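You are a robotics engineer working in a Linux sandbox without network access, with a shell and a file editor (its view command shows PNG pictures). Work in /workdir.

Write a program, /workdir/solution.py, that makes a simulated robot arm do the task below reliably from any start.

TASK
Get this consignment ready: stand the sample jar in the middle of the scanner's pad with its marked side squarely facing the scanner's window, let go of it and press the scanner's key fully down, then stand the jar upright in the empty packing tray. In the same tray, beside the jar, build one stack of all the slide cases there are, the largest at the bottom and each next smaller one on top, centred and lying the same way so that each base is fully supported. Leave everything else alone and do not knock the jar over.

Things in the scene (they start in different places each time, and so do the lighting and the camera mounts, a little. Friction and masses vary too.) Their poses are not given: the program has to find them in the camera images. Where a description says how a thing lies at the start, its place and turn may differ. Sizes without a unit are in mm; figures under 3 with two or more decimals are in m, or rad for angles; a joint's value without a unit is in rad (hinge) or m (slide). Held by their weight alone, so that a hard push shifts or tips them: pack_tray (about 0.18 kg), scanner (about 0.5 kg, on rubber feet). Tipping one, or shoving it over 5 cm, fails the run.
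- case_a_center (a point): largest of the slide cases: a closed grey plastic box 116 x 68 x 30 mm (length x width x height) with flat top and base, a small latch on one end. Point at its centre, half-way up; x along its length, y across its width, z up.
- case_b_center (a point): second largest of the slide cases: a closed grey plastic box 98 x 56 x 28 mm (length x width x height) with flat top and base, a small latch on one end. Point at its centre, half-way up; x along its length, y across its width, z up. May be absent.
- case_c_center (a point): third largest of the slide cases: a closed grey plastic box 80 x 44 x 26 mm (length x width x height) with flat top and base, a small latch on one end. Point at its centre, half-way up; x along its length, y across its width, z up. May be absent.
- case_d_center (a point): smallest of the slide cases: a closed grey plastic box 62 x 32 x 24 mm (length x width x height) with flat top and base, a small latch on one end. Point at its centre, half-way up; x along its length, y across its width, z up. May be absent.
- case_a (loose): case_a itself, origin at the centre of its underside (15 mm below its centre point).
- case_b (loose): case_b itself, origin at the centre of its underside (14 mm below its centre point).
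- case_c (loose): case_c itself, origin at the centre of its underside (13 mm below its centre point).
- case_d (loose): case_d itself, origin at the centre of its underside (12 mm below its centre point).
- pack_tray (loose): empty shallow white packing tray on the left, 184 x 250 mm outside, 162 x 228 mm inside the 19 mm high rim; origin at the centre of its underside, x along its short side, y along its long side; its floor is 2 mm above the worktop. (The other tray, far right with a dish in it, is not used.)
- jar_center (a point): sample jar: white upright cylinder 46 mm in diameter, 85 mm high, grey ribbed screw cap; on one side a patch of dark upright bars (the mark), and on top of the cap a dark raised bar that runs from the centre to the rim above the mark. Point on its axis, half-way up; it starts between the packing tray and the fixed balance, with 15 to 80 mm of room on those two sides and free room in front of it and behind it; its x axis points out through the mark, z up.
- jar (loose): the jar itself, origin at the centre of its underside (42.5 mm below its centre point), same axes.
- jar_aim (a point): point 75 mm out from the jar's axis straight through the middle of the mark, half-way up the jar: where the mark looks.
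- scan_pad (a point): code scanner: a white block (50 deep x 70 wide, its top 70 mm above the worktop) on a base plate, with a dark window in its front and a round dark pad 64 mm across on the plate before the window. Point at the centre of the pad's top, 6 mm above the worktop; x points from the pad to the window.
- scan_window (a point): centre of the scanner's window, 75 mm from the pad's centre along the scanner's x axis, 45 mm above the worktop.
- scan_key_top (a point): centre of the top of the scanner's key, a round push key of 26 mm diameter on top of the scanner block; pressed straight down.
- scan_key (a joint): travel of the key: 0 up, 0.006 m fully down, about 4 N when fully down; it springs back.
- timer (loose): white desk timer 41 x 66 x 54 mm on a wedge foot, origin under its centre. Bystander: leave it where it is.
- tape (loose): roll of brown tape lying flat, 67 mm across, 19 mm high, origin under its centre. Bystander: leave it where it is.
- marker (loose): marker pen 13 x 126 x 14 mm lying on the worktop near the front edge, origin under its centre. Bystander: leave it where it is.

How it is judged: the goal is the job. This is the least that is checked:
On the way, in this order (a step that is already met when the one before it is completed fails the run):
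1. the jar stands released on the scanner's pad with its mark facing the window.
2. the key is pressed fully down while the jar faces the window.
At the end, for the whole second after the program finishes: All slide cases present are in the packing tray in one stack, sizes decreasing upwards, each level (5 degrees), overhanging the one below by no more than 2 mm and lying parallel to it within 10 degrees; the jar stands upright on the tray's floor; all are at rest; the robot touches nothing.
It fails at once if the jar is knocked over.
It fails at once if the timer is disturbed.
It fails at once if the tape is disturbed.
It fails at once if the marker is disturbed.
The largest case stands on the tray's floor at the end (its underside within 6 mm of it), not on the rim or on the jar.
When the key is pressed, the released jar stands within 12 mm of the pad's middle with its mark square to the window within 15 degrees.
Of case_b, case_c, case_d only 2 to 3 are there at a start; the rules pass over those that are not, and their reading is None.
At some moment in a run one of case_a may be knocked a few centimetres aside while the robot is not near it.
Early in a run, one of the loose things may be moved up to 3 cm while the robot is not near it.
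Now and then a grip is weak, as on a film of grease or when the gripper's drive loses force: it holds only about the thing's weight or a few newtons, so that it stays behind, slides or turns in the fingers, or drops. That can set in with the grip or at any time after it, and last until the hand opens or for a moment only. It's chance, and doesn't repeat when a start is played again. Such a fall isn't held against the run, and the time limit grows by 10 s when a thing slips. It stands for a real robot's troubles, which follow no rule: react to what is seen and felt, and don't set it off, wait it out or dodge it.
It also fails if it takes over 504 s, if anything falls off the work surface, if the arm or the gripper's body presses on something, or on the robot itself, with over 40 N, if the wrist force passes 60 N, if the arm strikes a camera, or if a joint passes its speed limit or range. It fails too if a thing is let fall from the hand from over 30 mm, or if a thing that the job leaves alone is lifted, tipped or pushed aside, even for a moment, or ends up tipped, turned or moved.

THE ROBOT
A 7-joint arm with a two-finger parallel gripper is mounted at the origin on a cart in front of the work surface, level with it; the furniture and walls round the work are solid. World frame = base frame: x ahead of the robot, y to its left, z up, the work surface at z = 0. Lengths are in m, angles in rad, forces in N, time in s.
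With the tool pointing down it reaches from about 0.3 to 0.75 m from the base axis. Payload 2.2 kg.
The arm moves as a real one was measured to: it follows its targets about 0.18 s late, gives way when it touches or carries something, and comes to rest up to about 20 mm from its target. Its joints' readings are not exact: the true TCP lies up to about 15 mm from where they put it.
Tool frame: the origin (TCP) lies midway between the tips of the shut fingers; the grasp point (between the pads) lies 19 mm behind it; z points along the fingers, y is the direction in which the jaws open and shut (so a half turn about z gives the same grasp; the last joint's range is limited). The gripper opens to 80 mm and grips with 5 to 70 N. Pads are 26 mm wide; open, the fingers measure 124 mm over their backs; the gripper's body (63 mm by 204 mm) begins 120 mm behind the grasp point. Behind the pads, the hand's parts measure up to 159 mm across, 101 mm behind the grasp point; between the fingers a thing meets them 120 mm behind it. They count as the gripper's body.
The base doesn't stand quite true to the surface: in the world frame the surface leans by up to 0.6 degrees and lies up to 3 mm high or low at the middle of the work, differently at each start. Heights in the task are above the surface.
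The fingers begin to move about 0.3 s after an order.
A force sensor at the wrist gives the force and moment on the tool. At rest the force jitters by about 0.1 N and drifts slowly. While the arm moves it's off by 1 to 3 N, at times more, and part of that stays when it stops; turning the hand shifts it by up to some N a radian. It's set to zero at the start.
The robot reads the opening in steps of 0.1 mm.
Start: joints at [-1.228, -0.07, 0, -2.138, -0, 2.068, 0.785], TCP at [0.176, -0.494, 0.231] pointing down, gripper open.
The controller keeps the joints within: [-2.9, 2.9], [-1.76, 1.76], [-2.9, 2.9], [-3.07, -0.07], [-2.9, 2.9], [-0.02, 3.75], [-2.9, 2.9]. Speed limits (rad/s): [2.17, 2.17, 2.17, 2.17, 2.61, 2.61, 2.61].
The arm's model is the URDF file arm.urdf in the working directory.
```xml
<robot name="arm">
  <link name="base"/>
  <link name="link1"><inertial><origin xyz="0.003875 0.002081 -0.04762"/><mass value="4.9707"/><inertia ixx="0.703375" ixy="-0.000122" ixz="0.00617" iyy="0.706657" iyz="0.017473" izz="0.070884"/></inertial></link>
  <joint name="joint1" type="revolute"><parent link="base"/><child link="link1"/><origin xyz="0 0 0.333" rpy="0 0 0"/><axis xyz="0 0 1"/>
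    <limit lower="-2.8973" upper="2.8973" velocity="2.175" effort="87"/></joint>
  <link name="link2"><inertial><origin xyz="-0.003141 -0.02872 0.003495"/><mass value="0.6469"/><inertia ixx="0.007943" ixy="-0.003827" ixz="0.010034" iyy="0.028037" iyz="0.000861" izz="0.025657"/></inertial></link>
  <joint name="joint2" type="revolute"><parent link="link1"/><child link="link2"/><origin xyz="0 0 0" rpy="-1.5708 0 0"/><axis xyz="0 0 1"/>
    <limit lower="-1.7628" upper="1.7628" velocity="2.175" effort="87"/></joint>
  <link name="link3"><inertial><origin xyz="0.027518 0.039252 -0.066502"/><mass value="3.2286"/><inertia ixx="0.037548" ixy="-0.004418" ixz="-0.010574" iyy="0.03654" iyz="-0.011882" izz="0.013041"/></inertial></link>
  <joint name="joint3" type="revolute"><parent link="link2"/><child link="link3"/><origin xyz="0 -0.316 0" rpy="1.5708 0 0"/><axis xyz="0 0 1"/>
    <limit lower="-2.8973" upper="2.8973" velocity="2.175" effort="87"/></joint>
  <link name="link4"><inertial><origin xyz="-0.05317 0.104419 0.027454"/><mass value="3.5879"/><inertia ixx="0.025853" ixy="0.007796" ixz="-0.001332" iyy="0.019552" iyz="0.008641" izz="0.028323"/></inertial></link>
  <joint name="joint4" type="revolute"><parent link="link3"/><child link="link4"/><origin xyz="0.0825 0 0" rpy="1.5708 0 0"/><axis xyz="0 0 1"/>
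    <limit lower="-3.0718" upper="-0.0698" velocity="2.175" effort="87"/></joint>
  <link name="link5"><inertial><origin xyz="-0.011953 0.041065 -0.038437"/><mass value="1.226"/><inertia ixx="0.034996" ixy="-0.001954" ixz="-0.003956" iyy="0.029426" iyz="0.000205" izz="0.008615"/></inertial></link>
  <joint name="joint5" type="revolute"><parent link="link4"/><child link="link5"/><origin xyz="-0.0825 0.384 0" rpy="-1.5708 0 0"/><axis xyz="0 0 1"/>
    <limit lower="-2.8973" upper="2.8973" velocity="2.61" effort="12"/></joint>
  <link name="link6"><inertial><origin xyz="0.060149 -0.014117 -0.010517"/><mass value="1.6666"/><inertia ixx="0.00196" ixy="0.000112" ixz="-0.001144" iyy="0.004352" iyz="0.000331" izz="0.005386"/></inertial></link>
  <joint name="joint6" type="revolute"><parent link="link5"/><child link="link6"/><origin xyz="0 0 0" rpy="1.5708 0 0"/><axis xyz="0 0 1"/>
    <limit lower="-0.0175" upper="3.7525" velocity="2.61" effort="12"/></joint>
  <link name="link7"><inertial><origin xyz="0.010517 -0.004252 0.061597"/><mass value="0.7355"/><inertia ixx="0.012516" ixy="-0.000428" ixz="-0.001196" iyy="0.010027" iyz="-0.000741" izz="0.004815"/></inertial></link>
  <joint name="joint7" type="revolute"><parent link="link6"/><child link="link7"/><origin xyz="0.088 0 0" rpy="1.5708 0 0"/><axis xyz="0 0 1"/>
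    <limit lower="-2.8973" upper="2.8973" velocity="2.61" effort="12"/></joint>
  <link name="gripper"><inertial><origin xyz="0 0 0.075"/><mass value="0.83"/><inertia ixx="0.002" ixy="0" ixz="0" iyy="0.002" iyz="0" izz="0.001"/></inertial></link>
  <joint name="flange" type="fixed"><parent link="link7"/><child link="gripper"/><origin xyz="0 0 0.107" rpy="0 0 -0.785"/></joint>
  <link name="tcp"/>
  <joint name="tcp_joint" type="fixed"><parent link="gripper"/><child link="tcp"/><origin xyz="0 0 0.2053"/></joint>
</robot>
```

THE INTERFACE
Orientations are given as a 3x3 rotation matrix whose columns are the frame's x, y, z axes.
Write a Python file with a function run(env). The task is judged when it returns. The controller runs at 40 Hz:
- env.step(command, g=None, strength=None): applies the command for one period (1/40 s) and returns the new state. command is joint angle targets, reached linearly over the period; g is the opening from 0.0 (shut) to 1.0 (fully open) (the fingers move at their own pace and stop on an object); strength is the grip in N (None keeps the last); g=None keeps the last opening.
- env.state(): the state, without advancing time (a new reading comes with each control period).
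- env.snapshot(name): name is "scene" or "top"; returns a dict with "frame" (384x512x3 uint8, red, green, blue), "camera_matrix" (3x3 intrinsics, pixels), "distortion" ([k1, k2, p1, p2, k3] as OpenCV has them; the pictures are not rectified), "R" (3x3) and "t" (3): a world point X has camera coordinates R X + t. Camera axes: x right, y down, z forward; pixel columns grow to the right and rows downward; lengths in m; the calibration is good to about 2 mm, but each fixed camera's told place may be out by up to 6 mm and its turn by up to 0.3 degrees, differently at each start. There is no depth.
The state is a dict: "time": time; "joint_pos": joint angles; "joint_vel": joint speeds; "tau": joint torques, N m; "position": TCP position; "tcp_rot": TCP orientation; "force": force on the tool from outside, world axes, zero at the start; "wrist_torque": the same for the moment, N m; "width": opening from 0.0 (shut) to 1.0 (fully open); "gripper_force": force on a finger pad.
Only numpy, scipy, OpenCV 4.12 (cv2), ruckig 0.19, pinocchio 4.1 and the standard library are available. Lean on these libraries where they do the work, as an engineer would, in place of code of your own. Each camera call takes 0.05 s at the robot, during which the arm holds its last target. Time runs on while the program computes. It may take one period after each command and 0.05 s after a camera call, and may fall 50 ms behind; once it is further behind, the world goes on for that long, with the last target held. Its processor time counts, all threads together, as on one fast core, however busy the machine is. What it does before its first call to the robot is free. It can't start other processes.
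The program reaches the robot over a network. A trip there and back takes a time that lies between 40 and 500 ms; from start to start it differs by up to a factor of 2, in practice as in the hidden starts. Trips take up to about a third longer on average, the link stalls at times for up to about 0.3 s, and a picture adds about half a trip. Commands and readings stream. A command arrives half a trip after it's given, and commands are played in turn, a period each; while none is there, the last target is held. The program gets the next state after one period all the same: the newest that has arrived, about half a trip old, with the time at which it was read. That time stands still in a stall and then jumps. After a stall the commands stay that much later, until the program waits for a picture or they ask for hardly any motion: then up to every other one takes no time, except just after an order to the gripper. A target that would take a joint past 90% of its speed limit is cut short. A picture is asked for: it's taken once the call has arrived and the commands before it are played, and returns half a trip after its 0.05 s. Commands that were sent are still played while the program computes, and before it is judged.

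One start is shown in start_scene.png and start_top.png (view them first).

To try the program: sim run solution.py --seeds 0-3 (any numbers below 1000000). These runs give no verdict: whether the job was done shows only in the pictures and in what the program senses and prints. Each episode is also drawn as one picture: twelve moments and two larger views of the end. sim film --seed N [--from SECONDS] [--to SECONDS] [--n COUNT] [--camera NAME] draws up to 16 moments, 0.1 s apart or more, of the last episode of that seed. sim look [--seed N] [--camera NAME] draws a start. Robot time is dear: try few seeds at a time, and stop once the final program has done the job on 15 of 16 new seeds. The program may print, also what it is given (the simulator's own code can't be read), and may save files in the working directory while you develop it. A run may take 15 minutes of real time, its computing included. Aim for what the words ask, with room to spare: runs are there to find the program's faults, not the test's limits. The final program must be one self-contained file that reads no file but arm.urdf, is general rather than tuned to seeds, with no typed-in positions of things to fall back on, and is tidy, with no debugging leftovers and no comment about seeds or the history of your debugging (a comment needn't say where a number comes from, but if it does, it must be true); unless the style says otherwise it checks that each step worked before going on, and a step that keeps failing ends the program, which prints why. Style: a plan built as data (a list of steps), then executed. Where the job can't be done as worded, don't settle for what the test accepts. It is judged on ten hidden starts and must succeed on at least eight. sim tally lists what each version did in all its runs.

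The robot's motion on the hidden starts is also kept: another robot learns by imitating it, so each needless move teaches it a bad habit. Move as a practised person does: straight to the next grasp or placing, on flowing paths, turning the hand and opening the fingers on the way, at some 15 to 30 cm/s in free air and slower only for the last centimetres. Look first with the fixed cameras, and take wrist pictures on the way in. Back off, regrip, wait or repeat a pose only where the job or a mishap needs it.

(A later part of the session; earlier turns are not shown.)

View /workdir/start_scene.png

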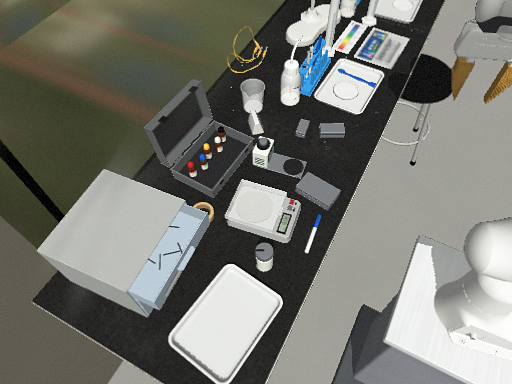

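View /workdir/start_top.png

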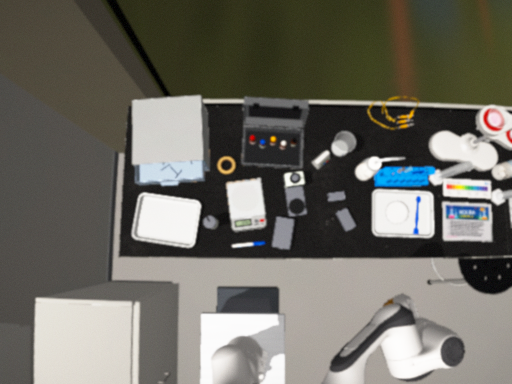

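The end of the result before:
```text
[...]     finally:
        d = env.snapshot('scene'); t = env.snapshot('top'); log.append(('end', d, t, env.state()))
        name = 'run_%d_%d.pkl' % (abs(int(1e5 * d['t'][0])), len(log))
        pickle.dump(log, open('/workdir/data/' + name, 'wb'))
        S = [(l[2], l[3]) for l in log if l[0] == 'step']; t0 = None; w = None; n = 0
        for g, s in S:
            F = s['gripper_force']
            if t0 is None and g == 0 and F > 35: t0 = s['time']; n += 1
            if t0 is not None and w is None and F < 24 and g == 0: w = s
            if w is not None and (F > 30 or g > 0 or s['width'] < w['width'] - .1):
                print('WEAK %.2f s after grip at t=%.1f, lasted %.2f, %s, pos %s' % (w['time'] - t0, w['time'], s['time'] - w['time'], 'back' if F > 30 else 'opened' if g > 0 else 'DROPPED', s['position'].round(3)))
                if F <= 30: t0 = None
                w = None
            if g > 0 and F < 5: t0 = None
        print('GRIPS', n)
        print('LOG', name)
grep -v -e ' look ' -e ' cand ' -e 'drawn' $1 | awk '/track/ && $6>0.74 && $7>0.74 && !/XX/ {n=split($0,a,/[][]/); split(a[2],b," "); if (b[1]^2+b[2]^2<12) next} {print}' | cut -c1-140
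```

```bash
cd /workdir; sed -n 280,340p src/6_job.py; cat logs/r2.txt | head -230
```

```bash
cd /workdir; sim --help; sim tally; cat dev/ed.py dev/common.py dev/replay.py; ls data | grep run
```

```text
            raise StepFailed("nothing pushes back where the hand should meet something")
        return np.array(felt)

    # ---- grasping

    def hand_pose(self, xy, yaw, level, grasp):
        """The hand's pose when it holds a thing that stands so."""
        hand_yaw = yaw + grasp.turn
        return np.r_[xy - turned((grasp.shift, 0), hand_yaw),
                     self.vision.worktop(xy) + level + grasp.height, hand_yaw, 0]

    def grasp_pose(self, thing, grasp):
        return self.hand_pose(thing.pose[:2], thing.pose[2], thing.level, grasp)

    def room(self, pose, opening, thing):
        """The hand's clearance from everything but the thing it is round, and that thing's stack."""
        points = hand_points(opening)
        return self.bench.clearance(pose[:2] + turned(points[:, :2], pose[3]),
                                    pose[2] - self.vision.worktop(pose) + points[:, 2], thing)

    def cheapest(self, options, thing):
        """Of (cost, pose, grasp) options, the cheapest once a lack of room is counted in."""
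        best = (np.inf, None, None)
        for cost, pose, grasp in sorted(options, key=lambda option: option[0]):
            if cost < best[0] and self.arm.can_turn_to(pose, pose[3]):
                cost += 600 * max(0.010 - self.room(pose, grasp.opening, thing), 0)
                best = min(best, (cost, pose, grasp), key=lambda option: option[0])
        return best

    def best_placing(self, thing, spot, grasp, from_yaw):
        """(cost, hand pose, grasp) for setting a thing on a spot with the least turning."""
        now = from_yaw - grasp.turn
        if spot.yaw is None:
            yaws = now + degrees(90, 15)
        else:
            period = np.pi if thing in self.bench.cases else 2 * np.pi
            yaws = now + wrap(spot.yaw - now, period) + period * np.array([0, -1, 1])
        poses = [self.hand_pose(spot.xy, yaw, spot.level, grasp) for yaw in yaws]
        return self.cheapest([(abs(pose[3] - from_yaw) / 2, pose, grasp) for pose in poses], thing)

    def choose_grasp(self, thing, spot):
        """The grasp with room for the hand, here and at the spot, and the least turning."""
        now, width = self.arm.pose[3], thing.size[1]
        if thing in self.bench.cases:
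            turns = np.pi * (np.round((now - thing.pose[2]) / np.pi) + np.array([0, -1, 1]))
            heights, gaps = (0.008, min(0.020, thing.size[2] - 0.009)), (0.010, 0.006)
            shifts = thing.size[0] * np.array([0, -0.1, 0.1, -0.2, 0.2])
        else:
            turns = now - thing.pose[2] + degrees(225, 15)
            heights, gaps, shifts = (0.036, 0.058), (0.013, 0.007), [0]
        view = thing.pose[:2] - self.bench.first_pictures[0].centre[:2]

        def preference(turn, height):
            yaw = thing.pose[2] + turn
            hidden = abs(turned(view, -yaw)[1]) / np.linalg.norm(view)      # by the hand's long side
            unseen = thing not in self.just_seen and thing.name == "jar"
            return abs(yaw - now) + 1.5 * (height > heights[0]) + 5 * max(hidden - 0.5, 0) * unseen, turn, height
        best, least = None, np.inf
        for base_cost, turn, height in sorted(preference(*option) for option in product(turns, heights)):
            if base_cost >= least:
                break
seed 2: ran (66.58 s, 0.99 s of it while the program computed)
  peaks (forces smoothed over 0.04 s; joint_speed as a share of its limit): {'wrist_N': 12.02, 'joint_speed': 0.68}
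  printed:
        mark 100.2
      0.8 s  put the jar on the scanner
      look ['top', 'scene'] t=6.0 hand q 0.85 corr [-0.4  1.7 -1.2 -0.7 -0.1] err [-0.7 -0.7 -0.  -0.5  2.8] load 0.00
       track jar share 1.00 q 0.97 0.97 doubt 0.3 moved [ 1.9  0.5 -6.3]
        mark 3.4
      pick jar shift 0.000 h 0.036 open 0.072 room 14
      gripped jar t=8.0 w 43.2 F 40.0 err [-1.   0.4  0.2  0.1  2.1] fz 1.0
      look ['scene'] t=12.1 hand q 0.67 corr [-0.2 -0.3 -0.1  0.  -0.1] err [-1.9  1.1 -2.9  1.2  7.4] load 1.62
       track scanner share 0.32 q 1.00 1.00 doubt 0.6 moved [ 1.7  0.7 -0.6]
      set jar t=13.5 err [-1.1 -0.1  0.3  2.5  3.6] ref -1.0 fz 2.1 room 23
     14.0 s  press the scanner's key
      look ['scene'] t=16.2 hand q 0.57 corr [-0.1  0.9  0.3 -0.5  0.5] err [-1.3  1.1 -0.9  0.4  4.2] load 0.00
       track scanner share 0.57 q 0.98 0.98 doubt 0.5 moved [-0.6  0.5  0.7]
       track tray share 0.80 q 1.00 1.00 doubt 0.4 moved [ 2.   0.8 -0.1]
       track jar share 1.00 q 0.87 0.87 doubt 0.5 moved [ 0.6 -1.2 -5.5]
        mark -2.5
      on pad [ 0.9 -1.5] -3.1
      key travel 4.4 bottom -5.2 F 11.4
     18.3 s  put the jar on the tray
      pick jar shift 0.000 h 0.036 open 0.072 room 24
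      gripped jar t=21.5 w 43.2 F 40.0 err [-1.4  0.2 -0.1 -0.4  3.9] fz -0.1
      look ['top'] t=25.0 hand q 0.78 corr [ 0.  -0.4 -0.8 -0.1  0.2] err [-1.2 -2.1 -3.1 -0.7  6. ] load 1.74
       track tray share 0.73 q 0.99 0.99 doubt 0.7 moved [-0.2  1.2  0.2]
      set jar t=26.8 err [ 0.1 -0.8  0.7 -0.8  0.5] ref -1.0 fz 0.3 room 20
     27.4 s  put the case_a on the tray
      look ['scene'] t=32.0 hand q 0.94 corr [-0.1 -0.   0.7  0.2  0.1] err [-1.3  0.7 -0.1  0.5  6.3] load 0.00
       track case_a share 0.73 q 0.93 0.93 doubt 0.5 moved [ 2.2  0.5 -0. ]
       track case_c share 0.73 q 0.96 0.96 doubt 0.7 moved [ 2.2  0.4 -0. ]
       track case_d share 1.00 q 0.97 0.97 doubt 0.5 moved [2.4 0.3 0.3]
       track tray share 0.80 q 1.00 1.00 doubt 0.4 moved [ 0.1 -0.7 -0.2]
       track jar share 1.00 q 0.91 0.91 doubt 0.5 moved [-0.5  0.8 -0.5]
        mark 0.5
      pick case_a shift 0.012 h 0.008 open 0.080 room 50
      gripped case_a t=33.7 w 65.4 F 40.0 err [0.  1.2 0.3 0.9 3.3] fz 0.3
      set case_a t=37.4 err [-1.5 -1.8  1.9 -0.7  6.7] ref -1.0 fz 3.6 room 14
     37.9 s  put the case_c on the case_a
      look ['scene'] t=41.9 hand q 1.00 corr [ 0.2  0.4 -0.4  0.7 -0. ] err [0.1 1.1 0.  0.5 1.8] load 0.00
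       track case_c share 0.68 q 0.98 0.98 doubt 0.7 moved [-0.1 -0.1  0.4]
       track case_d share 1.00 q 0.97 0.97 doubt 0.5 moved [-0.1  0.   0.1]
       track tray share 0.80 q 1.00 1.00 doubt 0.4 moved [-0.1  0.   0. ]
       track case_a share 1.00 q 0.80 0.80 doubt 0.7 moved [ 1.5 -0.   0.3]
       track jar share 1.00 q 0.90 0.90 doubt 0.6 moved [-0.1 -0.1 -2.6]
        mark 0.2
      pick case_c shift 0.000 h 0.008 open 0.064 room 65
      gripped case_c t=43.6 w 41.2 F 37.2 err [ 0.2  1.   0.  -0.1  1.4] fz 0.3
      look ['scene'] t=47.2 hand q 0.81 corr [-0.5  0.1 -0.3  0.4  0.2] err [-0.5 -1.2 -1.5 -1.   3. ] load 0.92
       track case_a share 0.59 q 0.90 0.90 doubt 0.9 moved [ 1.7 -0.6  0.1]
      set case_c t=48.8 err [ 0.4 -0.9  0.3 -0.3  0.6] ref -1.0 fz 1.7 room 33
     49.3 s  put the case_d on the case_c
      look ['scene'] t=52.7 hand q 0.93 corr [ 0.4  0.2  0.3 -1.2  0.2] err [0.3 0.9 0.9 0.7 1.4] load 0.00
       track case_d share 0.64 q 0.95 0.95 doubt 0.6 moved [ 0.5 -0.2 -0.5]
       track tray share 0.80 q 1.00 1.00 doubt 0.4 moved [-0.1  0.1  0. ]
       track case_a share 0.92 q 0.17 0.84 doubt 0.7 moved [ 19.1 -11.6   1.4]
       track jar share 1.00 q 0.91 0.91 doubt 0.5 moved [-0.2  0.1 -0.9]
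        mark 0.1
       track case_c share 1.00 q 0.89 0.89 doubt 0.7 moved [-1.6  1.3 -0.5]
      pick case_d shift 0.000 h 0.008 open 0.052 room 23
      gripped case_d t=54.5 w 28.8 F 40.2 err [ 0.5  0.2  0.6  3.3 -0.2] fz 0.2
             the grip on the case_d went weak
     55.6 s  put the case_d on the case_c
      pick case_d shift 0.000 h 0.008 open 0.052 room 23
      gripped case_d t=56.6 w 29.2 F 33.9 err [ 0.7  0.   0.9  3.3 -0.7] fz 0.1
      look ['scene'] t=59.6 hand q 0.82 corr [-0.4 -0.1 -0.2  0.2  0.1] err [-0.3 -0.9 -0.6 -0.5  1.6] load 0.61
       track case_a share 0.71 q 0.94 0.94 doubt 0.7 moved [ 0.3 -0.3  0. ]
       track case_c share 0.71 q 0.98 0.98 doubt 0.7 moved [-0.1  0.1  0.1]
      set case_d t=61.2 err [ 0.5 -0.8  0.8 -0.5 -0.1] ref -1.0 fz 1.6 room 40
     61.7 s  withdraw and check the tray
      look ['scene'] t=64.0 hand q 0.82 corr [ 0.7  0.1 -0.1 -0.9 -0.4] err [ 0.3  0.3 -0.4  0.3  0.6] load 0.00
       track tray share 0.80 q 1.00 1.00 doubt 0.4 moved [-0.1 -0.1 -0. ]
       track case_a share 0.94 q 0.85 0.85 doubt 0.7 moved [-0.  -0.2  0. ]
       track jar share 1.00 q 0.92 0.92 doubt 0.5 moved [-0.1 -0.2 -2.4]
        mark 0.1
       track case_d share 1.00 q 0.93 0.93 doubt 0.7 moved [-0.6  0.9  0.1]
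      final case_c [-1.2  0.3] 0.5
      final case_d [ 0.6 -0.8] 0.0
     64.0 s  done
    WEAK 0.15 s after grip at t=54.7, lasted 0.40, opened, pos [ 0.533 -0.221  0.013]
    GRIPS 6
    LOG run_49176_2263.pkl
seed 3: ran (86.23 s, 1.36 s of it while the program computed)
  peaks (forces smoothed over 0.04 s; joint_speed as a share of its limit): {'wrist_N': 12.02, 'joint_speed': 0.6}
  printed:
        mark 65.2
      1.2 s  put the jar on the scanner
      look ['top', 'scene'] t=6.5 hand q 0.83 corr [-3.   2.7 -2.1  1.9  5.2] err [-0.5 -0.7  0.4 -0.7  1.7] load 0.00
       track jar share 0.96 q 0.66 0.66 doubt 0.5 moved [3.1 2.  4.5]
        mark -2.4
      pick jar shift 0.000 h 0.036 open 0.072 room 10
      gripped jar t=9.7 w 43.2 F 40.0 err [ 0.  -0.1  1.   0.7 -1. ] fz 0.8
      look ['scene'] t=12.8 hand q 0.89 corr [-0.7 -0.4  0.8 -0.6  0.3] err [-1.2  1.1 -3.3  0.2  5.4] load 1.65
       track scanner share 0.56 q 1.00 1.00 doubt 0.5 moved [ 2.5  2.  -0.2]
      set jar t=14.2 err [-0.1  0.   3.1  0.8  0.9] ref -1.0 fz 8.9 room 27
     14.7 s  press the scanner's key
      look ['scene'] t=17.1 hand q 0.51 corr [0.2 1.3 0.1 0.8 0.5] err [-0.5  0.1 -0.5  0.1  1. ] load 0.00
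       track scanner share 0.65 q 0.88 0.88 doubt 0.5 moved [-0.   0.2  0.8]
       track tray share 0.77 q 1.00 1.00 doubt 0.4 moved [ 2.3  3.1 -0. ]
       track jar share 1.00 q 0.86 0.86 doubt 0.5 moved [ 1.2 -1.8 -4.4]
        mark -1.5
      on pad [ 1.4 -1.8] -2.2
      key travel 6.8 bottom -3.9 F 10.8
     19.3 s  put the jar on the tray
      pick jar shift 0.000 h 0.036 open 0.072 room 26
      gripped jar t=22.8 w 43.2 F 40.0 err [-0.1  0.6  0.2  0.5  0.3] fz 1.2
      look ['top'] t=26.8 hand q 0.92 corr [ 0.7 -1.5 -1.3 -1.2  0.2] err [-1.4 -2.6 -3.6 -0.8  8.4] load 1.41
       track tray share 0.71 q 1.00 1.00 doubt 0.7 moved [-1.2  0.5  0. ]
      set jar t=28.4 err [-0.4 -1.8 -1.  -1.   4. ] ref -1.0 fz 4.8 room 23
     28.9 s  put the case_a on the tray
      look ['scene'] t=33.2 hand q 0.89 corr [-0.6  0.1  0.4 -2.  -0. ] err [ 0.8  0.5  0.9  0.8 -0.2] load 0.00
       track case_a share 0.74 q 0.87 0.87 doubt 0.5 moved [ 2.6  2.8 -0.1]
       track tray share 0.76 q 1.00 1.00 doubt 0.4 moved [ 0.5 -0.2 -0. ]
       track jar share 1.00 q 0.91 0.91 doubt 0.4 moved [-2.2  1.6  1.1]
        mark 2.6
      pick case_a shift 0.000 h 0.008 open 0.080 room 52
      gripped case_a t=35.0 w 65.4 F 40.0 err [ 0.6 -0.4  1.   1.9 -0.2] fz -0.1
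      set case_a t=38.5 err [-1.4 -1.5  1.6 -0.8  5.8] ref -1.0 fz 3.3 room 14
     39.0 s  put the case_b on the case_a
      look ['scene'] t=43.5 hand q 0.98 corr [-0.   0.1 -0.7 -1.  -0. ] err [ 0.7  0.9 -0.   0.7 -0.3] load 0.00
       track case_b share 0.71 q 0.88 0.88 doubt 0.6 moved [ 3.   2.7 -0. ]
       track case_d share 1.00 q 0.98 0.98 doubt 0.5 moved [ 3.   2.4 -0.9]
       track tray share 0.76 q 0.97 0.97 doubt 0.4 moved [-6.9 -1.2 -2.6]
       track case_a share 1.00 q 0.47 0.96 doubt 0.8 moved [-24.9  -0.6  -0.8]
       track jar share 1.00 q 0.93 0.93 doubt 0.5 moved [-2.4 -0.6 -2.7]
        mark -2.3
       near wall case_a [0.0809536  0.08938094]
      pick case_b shift 0.000 h 0.008 open 0.076 room 12
      gripped case_b t=45.5 w 53.5 F 40.0 err [ 0.4  0.1  0.1  2.3 -0.2] fz -0.5
      look ['scene'] t=49.6 hand q 0.77 corr [0.2 0.1 0.  0.1 0.2] err [-1.  -1.4 -2.5 -0.6  4.8] load 1.68
       track case_a share 0.60 q 0.98 0.98 doubt 2.9 moved [-1.5  0.3  0.2]
      set case_b t=51.8 err [-0.1 -1.2 -1.3 -0.8  1.9] ref -1.0 fz 1.0 room 29
       near wall case_a [0.0809536  0.08938094]
     52.3 s  put the case_d on the case_b
      look ['scene'] t=56.4 hand q 0.87 corr [-0.3 -0.3  0.2  0.4  0.1] err [0.4 0.4 0.3 0.6 0.3] load 0.00
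       track case_d share 0.57 q 1.00 1.00 doubt 0.7 moved [-0.2 -0.5 -0.4]
       track tray share 0.76 q 1.00 1.00 doubt 0.4 moved [-0.2 -0.1  0. ]
       track case_a share 0.66 q 0.94 0.94 doubt 1.0 moved [-0.5 -0.2  0. ]
       track jar share 1.00 q 0.93 0.93 doubt 0.5 moved [-0.1 -0.  -0.6]
        mark -0.1
       track case_b share 1.00 q 0.99 0.99 doubt 0.8 moved [ 2.9 -0.2  0.1]
       near wall case_a [0.08077254 0.08930846]
      pick case_d shift 0.000 h 0.008 open 0.052 room 29
      gripped case_d t=58.1 w 29.5 F 39.9 err [ 0.5  0.2  0.4  3.  -0.5] fz -0.0
      look ['scene'] t=61.8 hand q 0.77 corr [ 0.3  0.2 -0.3  0.1  0.1] err [-0.2 -1.1 -0.5 -0.7  1.7] load 0.47
       track case_a share 0.66 q 0.88 0.88 doubt 1.0 moved [-0.6  0.1  0.1]
       track case_b share 0.60 q 0.58 0.58 doubt 4.4 moved [-0.1 -0.1  0.2]
      look ['top'] t=62.5 hand q 0.97 corr [ 0.5  0.2  0.1 -0.   0. ] err [-0.2 -1.  -0.5 -0.7  1.8] load 0.49
       track case_b share 0.60 q 0.59 0.59 doubt 4.4 moved [-0.1 -0.2  0.2]
             the case_b is not where it was
       near wall case_a [0.08077254 0.08930846]
     66.2 s  put the case_b on the case_a
      look ['top', 'scene'] t=69.6 hand q 0.87 corr [ 0.  -0.2 -0.2  0.6  0.4] err [-0.5  0.2  0.6 -0.3 -1.2] load 0.00
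       track case_d share 1.00 q 0.96 0.96 doubt 0.6 moved [0.3 1.4 0.5]
       track tray share 1.00 q 1.00 1.00 doubt 0.3 moved [-0.5  0.3  0. ]
       track case_a share 0.66 q 0.90 0.90 doubt 1.0 moved [-2.6  0.1  0.1]
       track jar share 1.00 q 0.87 0.87 doubt 0.4 moved [-0.4  0.4 -1.8]
        mark -0.1
       track case_b share 1.00 q 0.76 0.76 doubt 0.5 moved [ 3.9 -1.3  0.1]
       near wall case_a [0.08027807 0.08952566]
       near wall case_a [0.08027807 0.08952566]
     69.6 s  put the case_d on the case_b
      look ['scene'] t=72.4 hand q 0.94 corr [-0.8 -0.1 -0.2  0.6  0. ] err [ 0.8  0.9  0.3  1.2 -0.2] load 0.00
       track case_d share 0.64 q 0.97 0.97 doubt 0.6 moved [-0.6 -0.3 -2. ]
       track tray share 0.75 q 1.00 1.00 doubt 0.4 moved [ 0.3 -0.1 -0. ]
       track case_a share 0.66 q 0.94 0.94 doubt 1.0 moved [-0.7 -0.   0. ]
       track jar share 1.00 q 0.93 0.93 doubt 0.5 moved [ 0.2 -0.3 -0.4]
        mark 0.2
       track case_b share 1.00 q 0.98 0.98 doubt 0.8 moved [ 2.8 -0.   0.1]
       near wall case_a [0.0805584  0.08945886]
      pick case_d shift 0.000 h 0.008 open 0.052 room 28
      gripped case_d t=74.2 w 29.5 F 39.8 err [ 0.6  0.2  0.6  1.  -0.6] fz -0.3
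      look ['scene'] t=77.9 hand q 0.80 corr [ 0.2 -0.   0.   0.   0.1] err [-0.2 -1.  -0.5 -0.8  1.8] load 0.53
       track case_a share 0.66 q 0.88 0.88 doubt 1.0 moved [-0.8  0.1  0. ]
       track case_b share 0.61 q 0.61 0.61 doubt 2.9 moved [-0.5 -0.   0.2]
      set case_d t=80.0 err [-0.  -1.2 -0.8 -0.8  1.1] ref -1.0 fz 1.8 room 56
       near wall case_a [0.0805584  0.08945886]
     80.5 s  withdraw and check the tray
      look ['scene'] t=83.0 hand q 0.66 corr [ 0.1  1.  -0.9  0.2 -0.1] err [-0.2 -0.1  0.5  0.2 -0.6] load 0.00
       track tray share 0.76 q 1.00 1.00 doubt 0.4 moved [-0.2 -0.1 -0. ]
       track case_a share 0.66 q 0.94 0.94 doubt 1.0 moved [-1.  -0.2 -0. ]
       track jar share 1.00 q 0.93 0.93 doubt 0.5 moved [-0.2 -0.1 -0.6]
        mark -0.1
       track case_d share 1.00 q 0.93 0.93 doubt 0.8 moved [-3.6 -1.8  1. ]
      final case_b [-0.2 -1.2] 0.0
      final case_d [-0.  -1.2] 0.0
       near wall case_a [0.08034001 0.0893531 ]
     83.0 s  done
    GRIPS 6
    LOG run_49927_2752.pkl
seed 4: ran (72.36 s, 1.08 s of it while the program computed)
  peaks (forces smoothed over 0.04 s; joint_speed as a share of its limit): {'wrist_N': 12.0, 'joint_speed': 0.6}
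  printed:
        mark 106.2
      1.2 s  put the jar on the scanner
      look ['top', 'scene'] t=6.7 hand q 0.89 corr [-1.1  2.5 -1.5  2.  -1.3] err [-0.7 -0.9  0.3 -0.6  2.5] load 0.00
       track jar share 1.00 q 0.97 0.97 doubt 0.3 moved [ 2.9  1.8 -3.1]
        mark 0.9
      pick jar shift 0.000 h 0.036 open 0.072 room 39
      gripped jar t=9.8 w 43.2 F 40.0 err [-0.  -0.4  1.   0.1 -0.7] fz 1.5
      look ['scene'] t=12.8 hand q 0.92 corr [-0.  -0.1  0.4 -0.7 -0. ] err [-2.2  1.8 -3.8 -0.   9. ] load 1.67
       track scanner share 0.75 q 0.94 0.94 doubt 0.5 moved [ 4.1  2.3 -0.2]
      set jar t=14.1 err [-0.9  0.4  3.   0.6  3.8] ref -1.0 fz 5.6 room 19
     14.6 s  press the scanner's key
      look ['scene'] t=16.8 hand q 0.97 corr [-0.   0.2 -0.6  0.8  0.2] err [-1.5  0.6 -0.6  0.   3.8] load 0.00
       track scanner share 0.65 q 0.99 0.99 doubt 0.5 moved [0.3 0.1 0.1]
       track tray share 0.87 q 1.00 1.00 doubt 0.4 moved [ 4.1  4.2 -0.1]
       track jar share 1.00 q 0.95 0.95 doubt 0.5 moved [ 1.  -0.7 -4.4]
        mark -0.1
      on pad [-0.1 -0.4] -0.2
      key travel 6.8 bottom -5.2 F 12.4
     18.9 s  put the jar on the tray
      pick jar shift 0.000 h 0.036 open 0.072 room 18
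      gripped jar t=22.2 w 43.2 F 40.0 err [-1.   1.  -0.2  0.2  3.5] fz 1.6
      look ['top'] t=26.1 hand q 0.68 corr [ 0.6 -0.7 -0.7 -0.7  0.1] err [-1.8 -2.2 -4.4 -0.4  7.8] load 1.91
       track tray share 0.70 q 0.95 0.95 doubt 0.7 moved [-0.4 -0.2 -0.1]
      set jar t=28.0 err [-1.3 -2.  -2.8  0.6  5.8] ref -1.0 fz 4.8 room 23
     28.6 s  put the case_a on the tray
      look ['scene'] t=33.4 hand q 0.86 corr [-0.5  0.4  0.8  1.1  0.5] err [-0.8  1.5 -0.6  0.4  3.7] load 0.00
       track case_a share 0.69 q 0.97 0.97 doubt 0.6 moved [ 3.2  1.7 -0.3]
       track case_c share 1.00 q 1.00 1.00 doubt 0.5 moved [ 3.8  1.3 -0.2]
       track tray share 0.87 q 1.00 1.00 doubt 0.4 moved [0.  0.2 0.1]
       track jar share 1.00 q 0.91 0.91 doubt 0.5 moved [-1.7  2.4 -0.7]
        mark -2.5
      pick case_a shift 0.000 h 0.008 open 0.080 room 23
      gripped case_a t=35.2 w 65.4 F 40.0 err [-0.7  0.9 -0.8 -0.3  3.2] fz -0.2
      set case_a t=40.3 err [-0.8 -1.5 -2.6 -0.1  5.3] ref -1.0 fz 3.1 room 13
     40.8 s  put the case_c on the case_a
      look ['scene'] t=44.9 hand q 0.88 corr [ 0.2  0.2 -0.4  0.1  0.2] err [0.5 0.9 0.2 1.  0.9] load 0.00
       track case_c share 0.64 q 0.94 0.94 doubt 0.6 moved [-0.8 -0.5 -0.5]
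```

```text
usage: sim [-h] {run,look,film,tally} ...

positional arguments:
  {run,look,film,tally}

options:
  -h, --help            show this help message and exit
version 1, dev/grab.py: 2 runs, on seeds 0-1; peak wrist force 0 N, highest fall 0 mm, largest shift of a thing to be left alone 0 mm
version 2, dev/grab.py: 64 runs, on seeds 0-63; peak wrist force 0 N, highest fall 0 mm, largest shift of a thing to be left alone 0 mm
version 3, dev/ex1.py: 1 runs, on seeds 0; peak wrist force 2 N, highest fall 0 mm, largest shift of a thing to be left alone 0 mm
version 4, dev/ex2.py: 1 runs, on seeds 1; peak wrist force 1 N, highest fall 0 mm, largest shift of a thing to be left alone 0 mm
version 5, dev/trial.py: 1 runs, on seeds 0; peak wrist force 12 N, highest fall 0 mm, largest shift of a thing to be left alone 0 mm
version 6, dev/touch.py: 2 runs, on seeds 2-3; peak wrist force 17 N, highest fall 0 mm, largest shift of a thing to be left alone 0 mm
version 7, dev/trial.py: 2 runs, on seeds 0-1; peak wrist force 12 N, highest fall 0 mm, largest shift of a thing to be left alone 0 mm
version 8, dev/trial.py: 4 runs, on seeds 2-5; peak wrist force 24 N, highest fall 40 mm, largest shift of a thing to be left alone 0 mm
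version 9, dev/trial.py: 3 runs, on seeds 2-4; peak wrist force 12 N, highest fall 1 mm, largest shift of a thing to be left alone 0 mm
The program as it stands hasn't run.
def sub(f,*pairs):
    s=open(f).read()
    for a,b in pairs:
        assert s.count(a)==1,(f,a,s.count(a))
        s=s.replace(a,b)
    open(f,'w').write(s)
def between(f,a,b,new):
    s=open(f).read(); i=s.index(a); j=s.index(b,i) if b else len(s); open(f,'w').write(s[:i]+new+s[j:])
import numpy as np, pickle, cv2
def load(s): return dict(pickle.load(open(f'/workdir/data/s{s}.pkl','rb'))['snaps'])
def proj(c,P):
    P=np.asarray(P,float).reshape(-1,3)
    return cv2.projectPoints(P,cv2.Rodrigues(np.array(c['R']))[0],np.array(c['t']),c['camera_matrix'],c['distortion'])[0].reshape(-1,2)
def ortho(c,z,x0=0.25,x1=0.8,y0=-0.5,y1=0.55,res=0.001):
    xs=np.arange(x1,x0,-res); ys=np.arange(y1,y0,-res)
    X,Y=np.meshgrid(xs,ys,indexing='ij')
    uv=proj(c,np.stack([X,Y,np.full_like(X,z)],-1)).reshape(*X.shape,2).astype(np.float32)
    return cv2.remap(c['frame'],uv[...,0],uv[...,1],cv2.INTER_CUBIC)
def save(p,im): cv2.imwrite(p,im[...,::-1])
def plot(path,panels,W=1800,H=230):
    out=[]
    cols=[(255,0,0),(0,150,0),(0,0,255),(200,120,0),(160,0,160),(0,160,160),(0,0,0)]
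    for title,series in panels:
        im=np.full((H,W,3),255,np.uint8)
        x0=min(np.min(x) for x,y in series);x1=max(np.max(x) for x,y in series)
        y0=min(np.min(y) for x,y in series);y1=max(np.max(y) for x,y in series)+1e-9
        X=lambda x:60+(np.asarray(x)-x0)/(x1-x0)*(W-70); Y=lambda y:H-15-(np.asarray(y)-y0)/(y1-y0)*(H-30)
        for v in np.linspace(y0,y1,5):
            cv2.line(im,(60,int(Y(v))),(W,int(Y(v))),(225,225,225)); cv2.putText(im,'%.3g'%v,(0,int(Y(v))+4),0,0.42,(0,0,0))
        if y0<0<y1: cv2.line(im,(60,int(Y(0))),(W,int(Y(0))),(120,120,120))
        for v in np.linspace(x0,x1,16): cv2.putText(im,'%.1f'%v,(int(X(v))-10,H-2),0,0.4,(0,0,0)); cv2.line(im,(int(X(v)),0),(int(X(v)),H-15),(235,235,235))
        for i,(x,y) in enumerate(series): cv2.polylines(im,[np.c_[X(x),Y(y)].astype(np.int32)],False,cols[i%7],1,cv2.LINE_AA)
        cv2.putText(im,title,(70,14),0,0.5,(0,0,0)); out.append(im)
    save(path,np.vstack(out))
import os; os.environ['OMP_NUM_THREADS']='1'
import sys; sys.path.insert(0,'dev')
from common import *; import v
from v import *
class Fake:
    def __init__(s,log): s.log=log; s.i=0; s.s=log[0][1]
    def state(s): return s.s
    def step(s,q,g=None,strength=None):
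        j=s.i+1
        while s.log[j][0]=='state': j+=1
        if s.log[j][0]=='step': s.i=j; s.s=s.log[j][3]
        return s.s
    def snapshot(s,n):
        for j in range(s.i+1,len(s.log)):
            if s.log[j][0]=='snap' and s.log[j][1]==n: s.i=j; s.s=s.log[j+1][1]; d=s.log[j][2]; return d
        raise EOFError
ims=[]; want=sys.argv[2].split(',') if len(sys.argv)>2 else None
oi=Picture.__init__
def init(self,c,shot,st): oi(self,c,shot,st); self.raw=shot['frame']; self.t=st['time']
Picture.__init__=init
ot=Bench.track
def track(self,thing,pictures,arm_clear,*a,**k):
    r=ot(self,thing,pictures,arm_clear,*a,**k)
    if want is None or thing.name in want:
      for p in pictures:
        V=self.vision; c=p.project(np.r_[thing.pose[:2],thing.level+thing.size[2]/2][None],V.calibration)[0]; sc=6 if thing.name not in('tray','scanner') else 3.5 if thing.name=='scanner' else 2.5
        im=cv2.warpAffine(p.raw,np.array([[sc,0,180-sc*c[0]],[0,sc,180-sc*c[1]]]),(360,360),flags=cv2.INTER_CUBIC)
        im=(255*(im/255.)**.7).astype(np.uint8)
        for s in V.sightings(p,thing,self.clear_view(p,thing,arm_clear[p])):
            e=s.edge(V.calibration,thing.pose)
            if len(e.pixels)<1: continue
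            m=edge_offsets(p,s.outline,e,1.75)
            for u,mm in zip((e.pixels-c)*sc+180,m): cv2.circle(im,(int(round(u[0])),int(round(u[1]))),1,(0,255,0) if abs(mm)<.8 else (255,0,0),-1)
        cv2.putText(im,f'{thing.name} {p.t:.0f}s {r}',(3,14),0,.5,(255,255,0)); ims.append(im)
    return r
Bench.track=track
for f in sys.argv[1].split(','):
  try: run(Fake(pickle.load(open('data/'+f,'rb'))))
  except (EOFError,StepFailed,IndexError) as e: print('end',repr(e))
k0=int(sys.argv[3]) if len(sys.argv)>3 else 0; ims=ims[k0:k0+25]
ims+=[np.zeros_like(ims[0])]*(-len(ims)%5)
save('pics/a.png',np.vstack([np.hstack(ims[i:i+5]) for i in range(0,len(ims),5)]))
run_49176_2263.pkl
run_49176_3026.pkl
run_4935842.pkl
run_49927_1556.pkl
run_49927_2752.pkl
run_51026_2419.pkl
run_51026_2960.pkl
run_52625_2467.pkl
run_5275942.pkl
```

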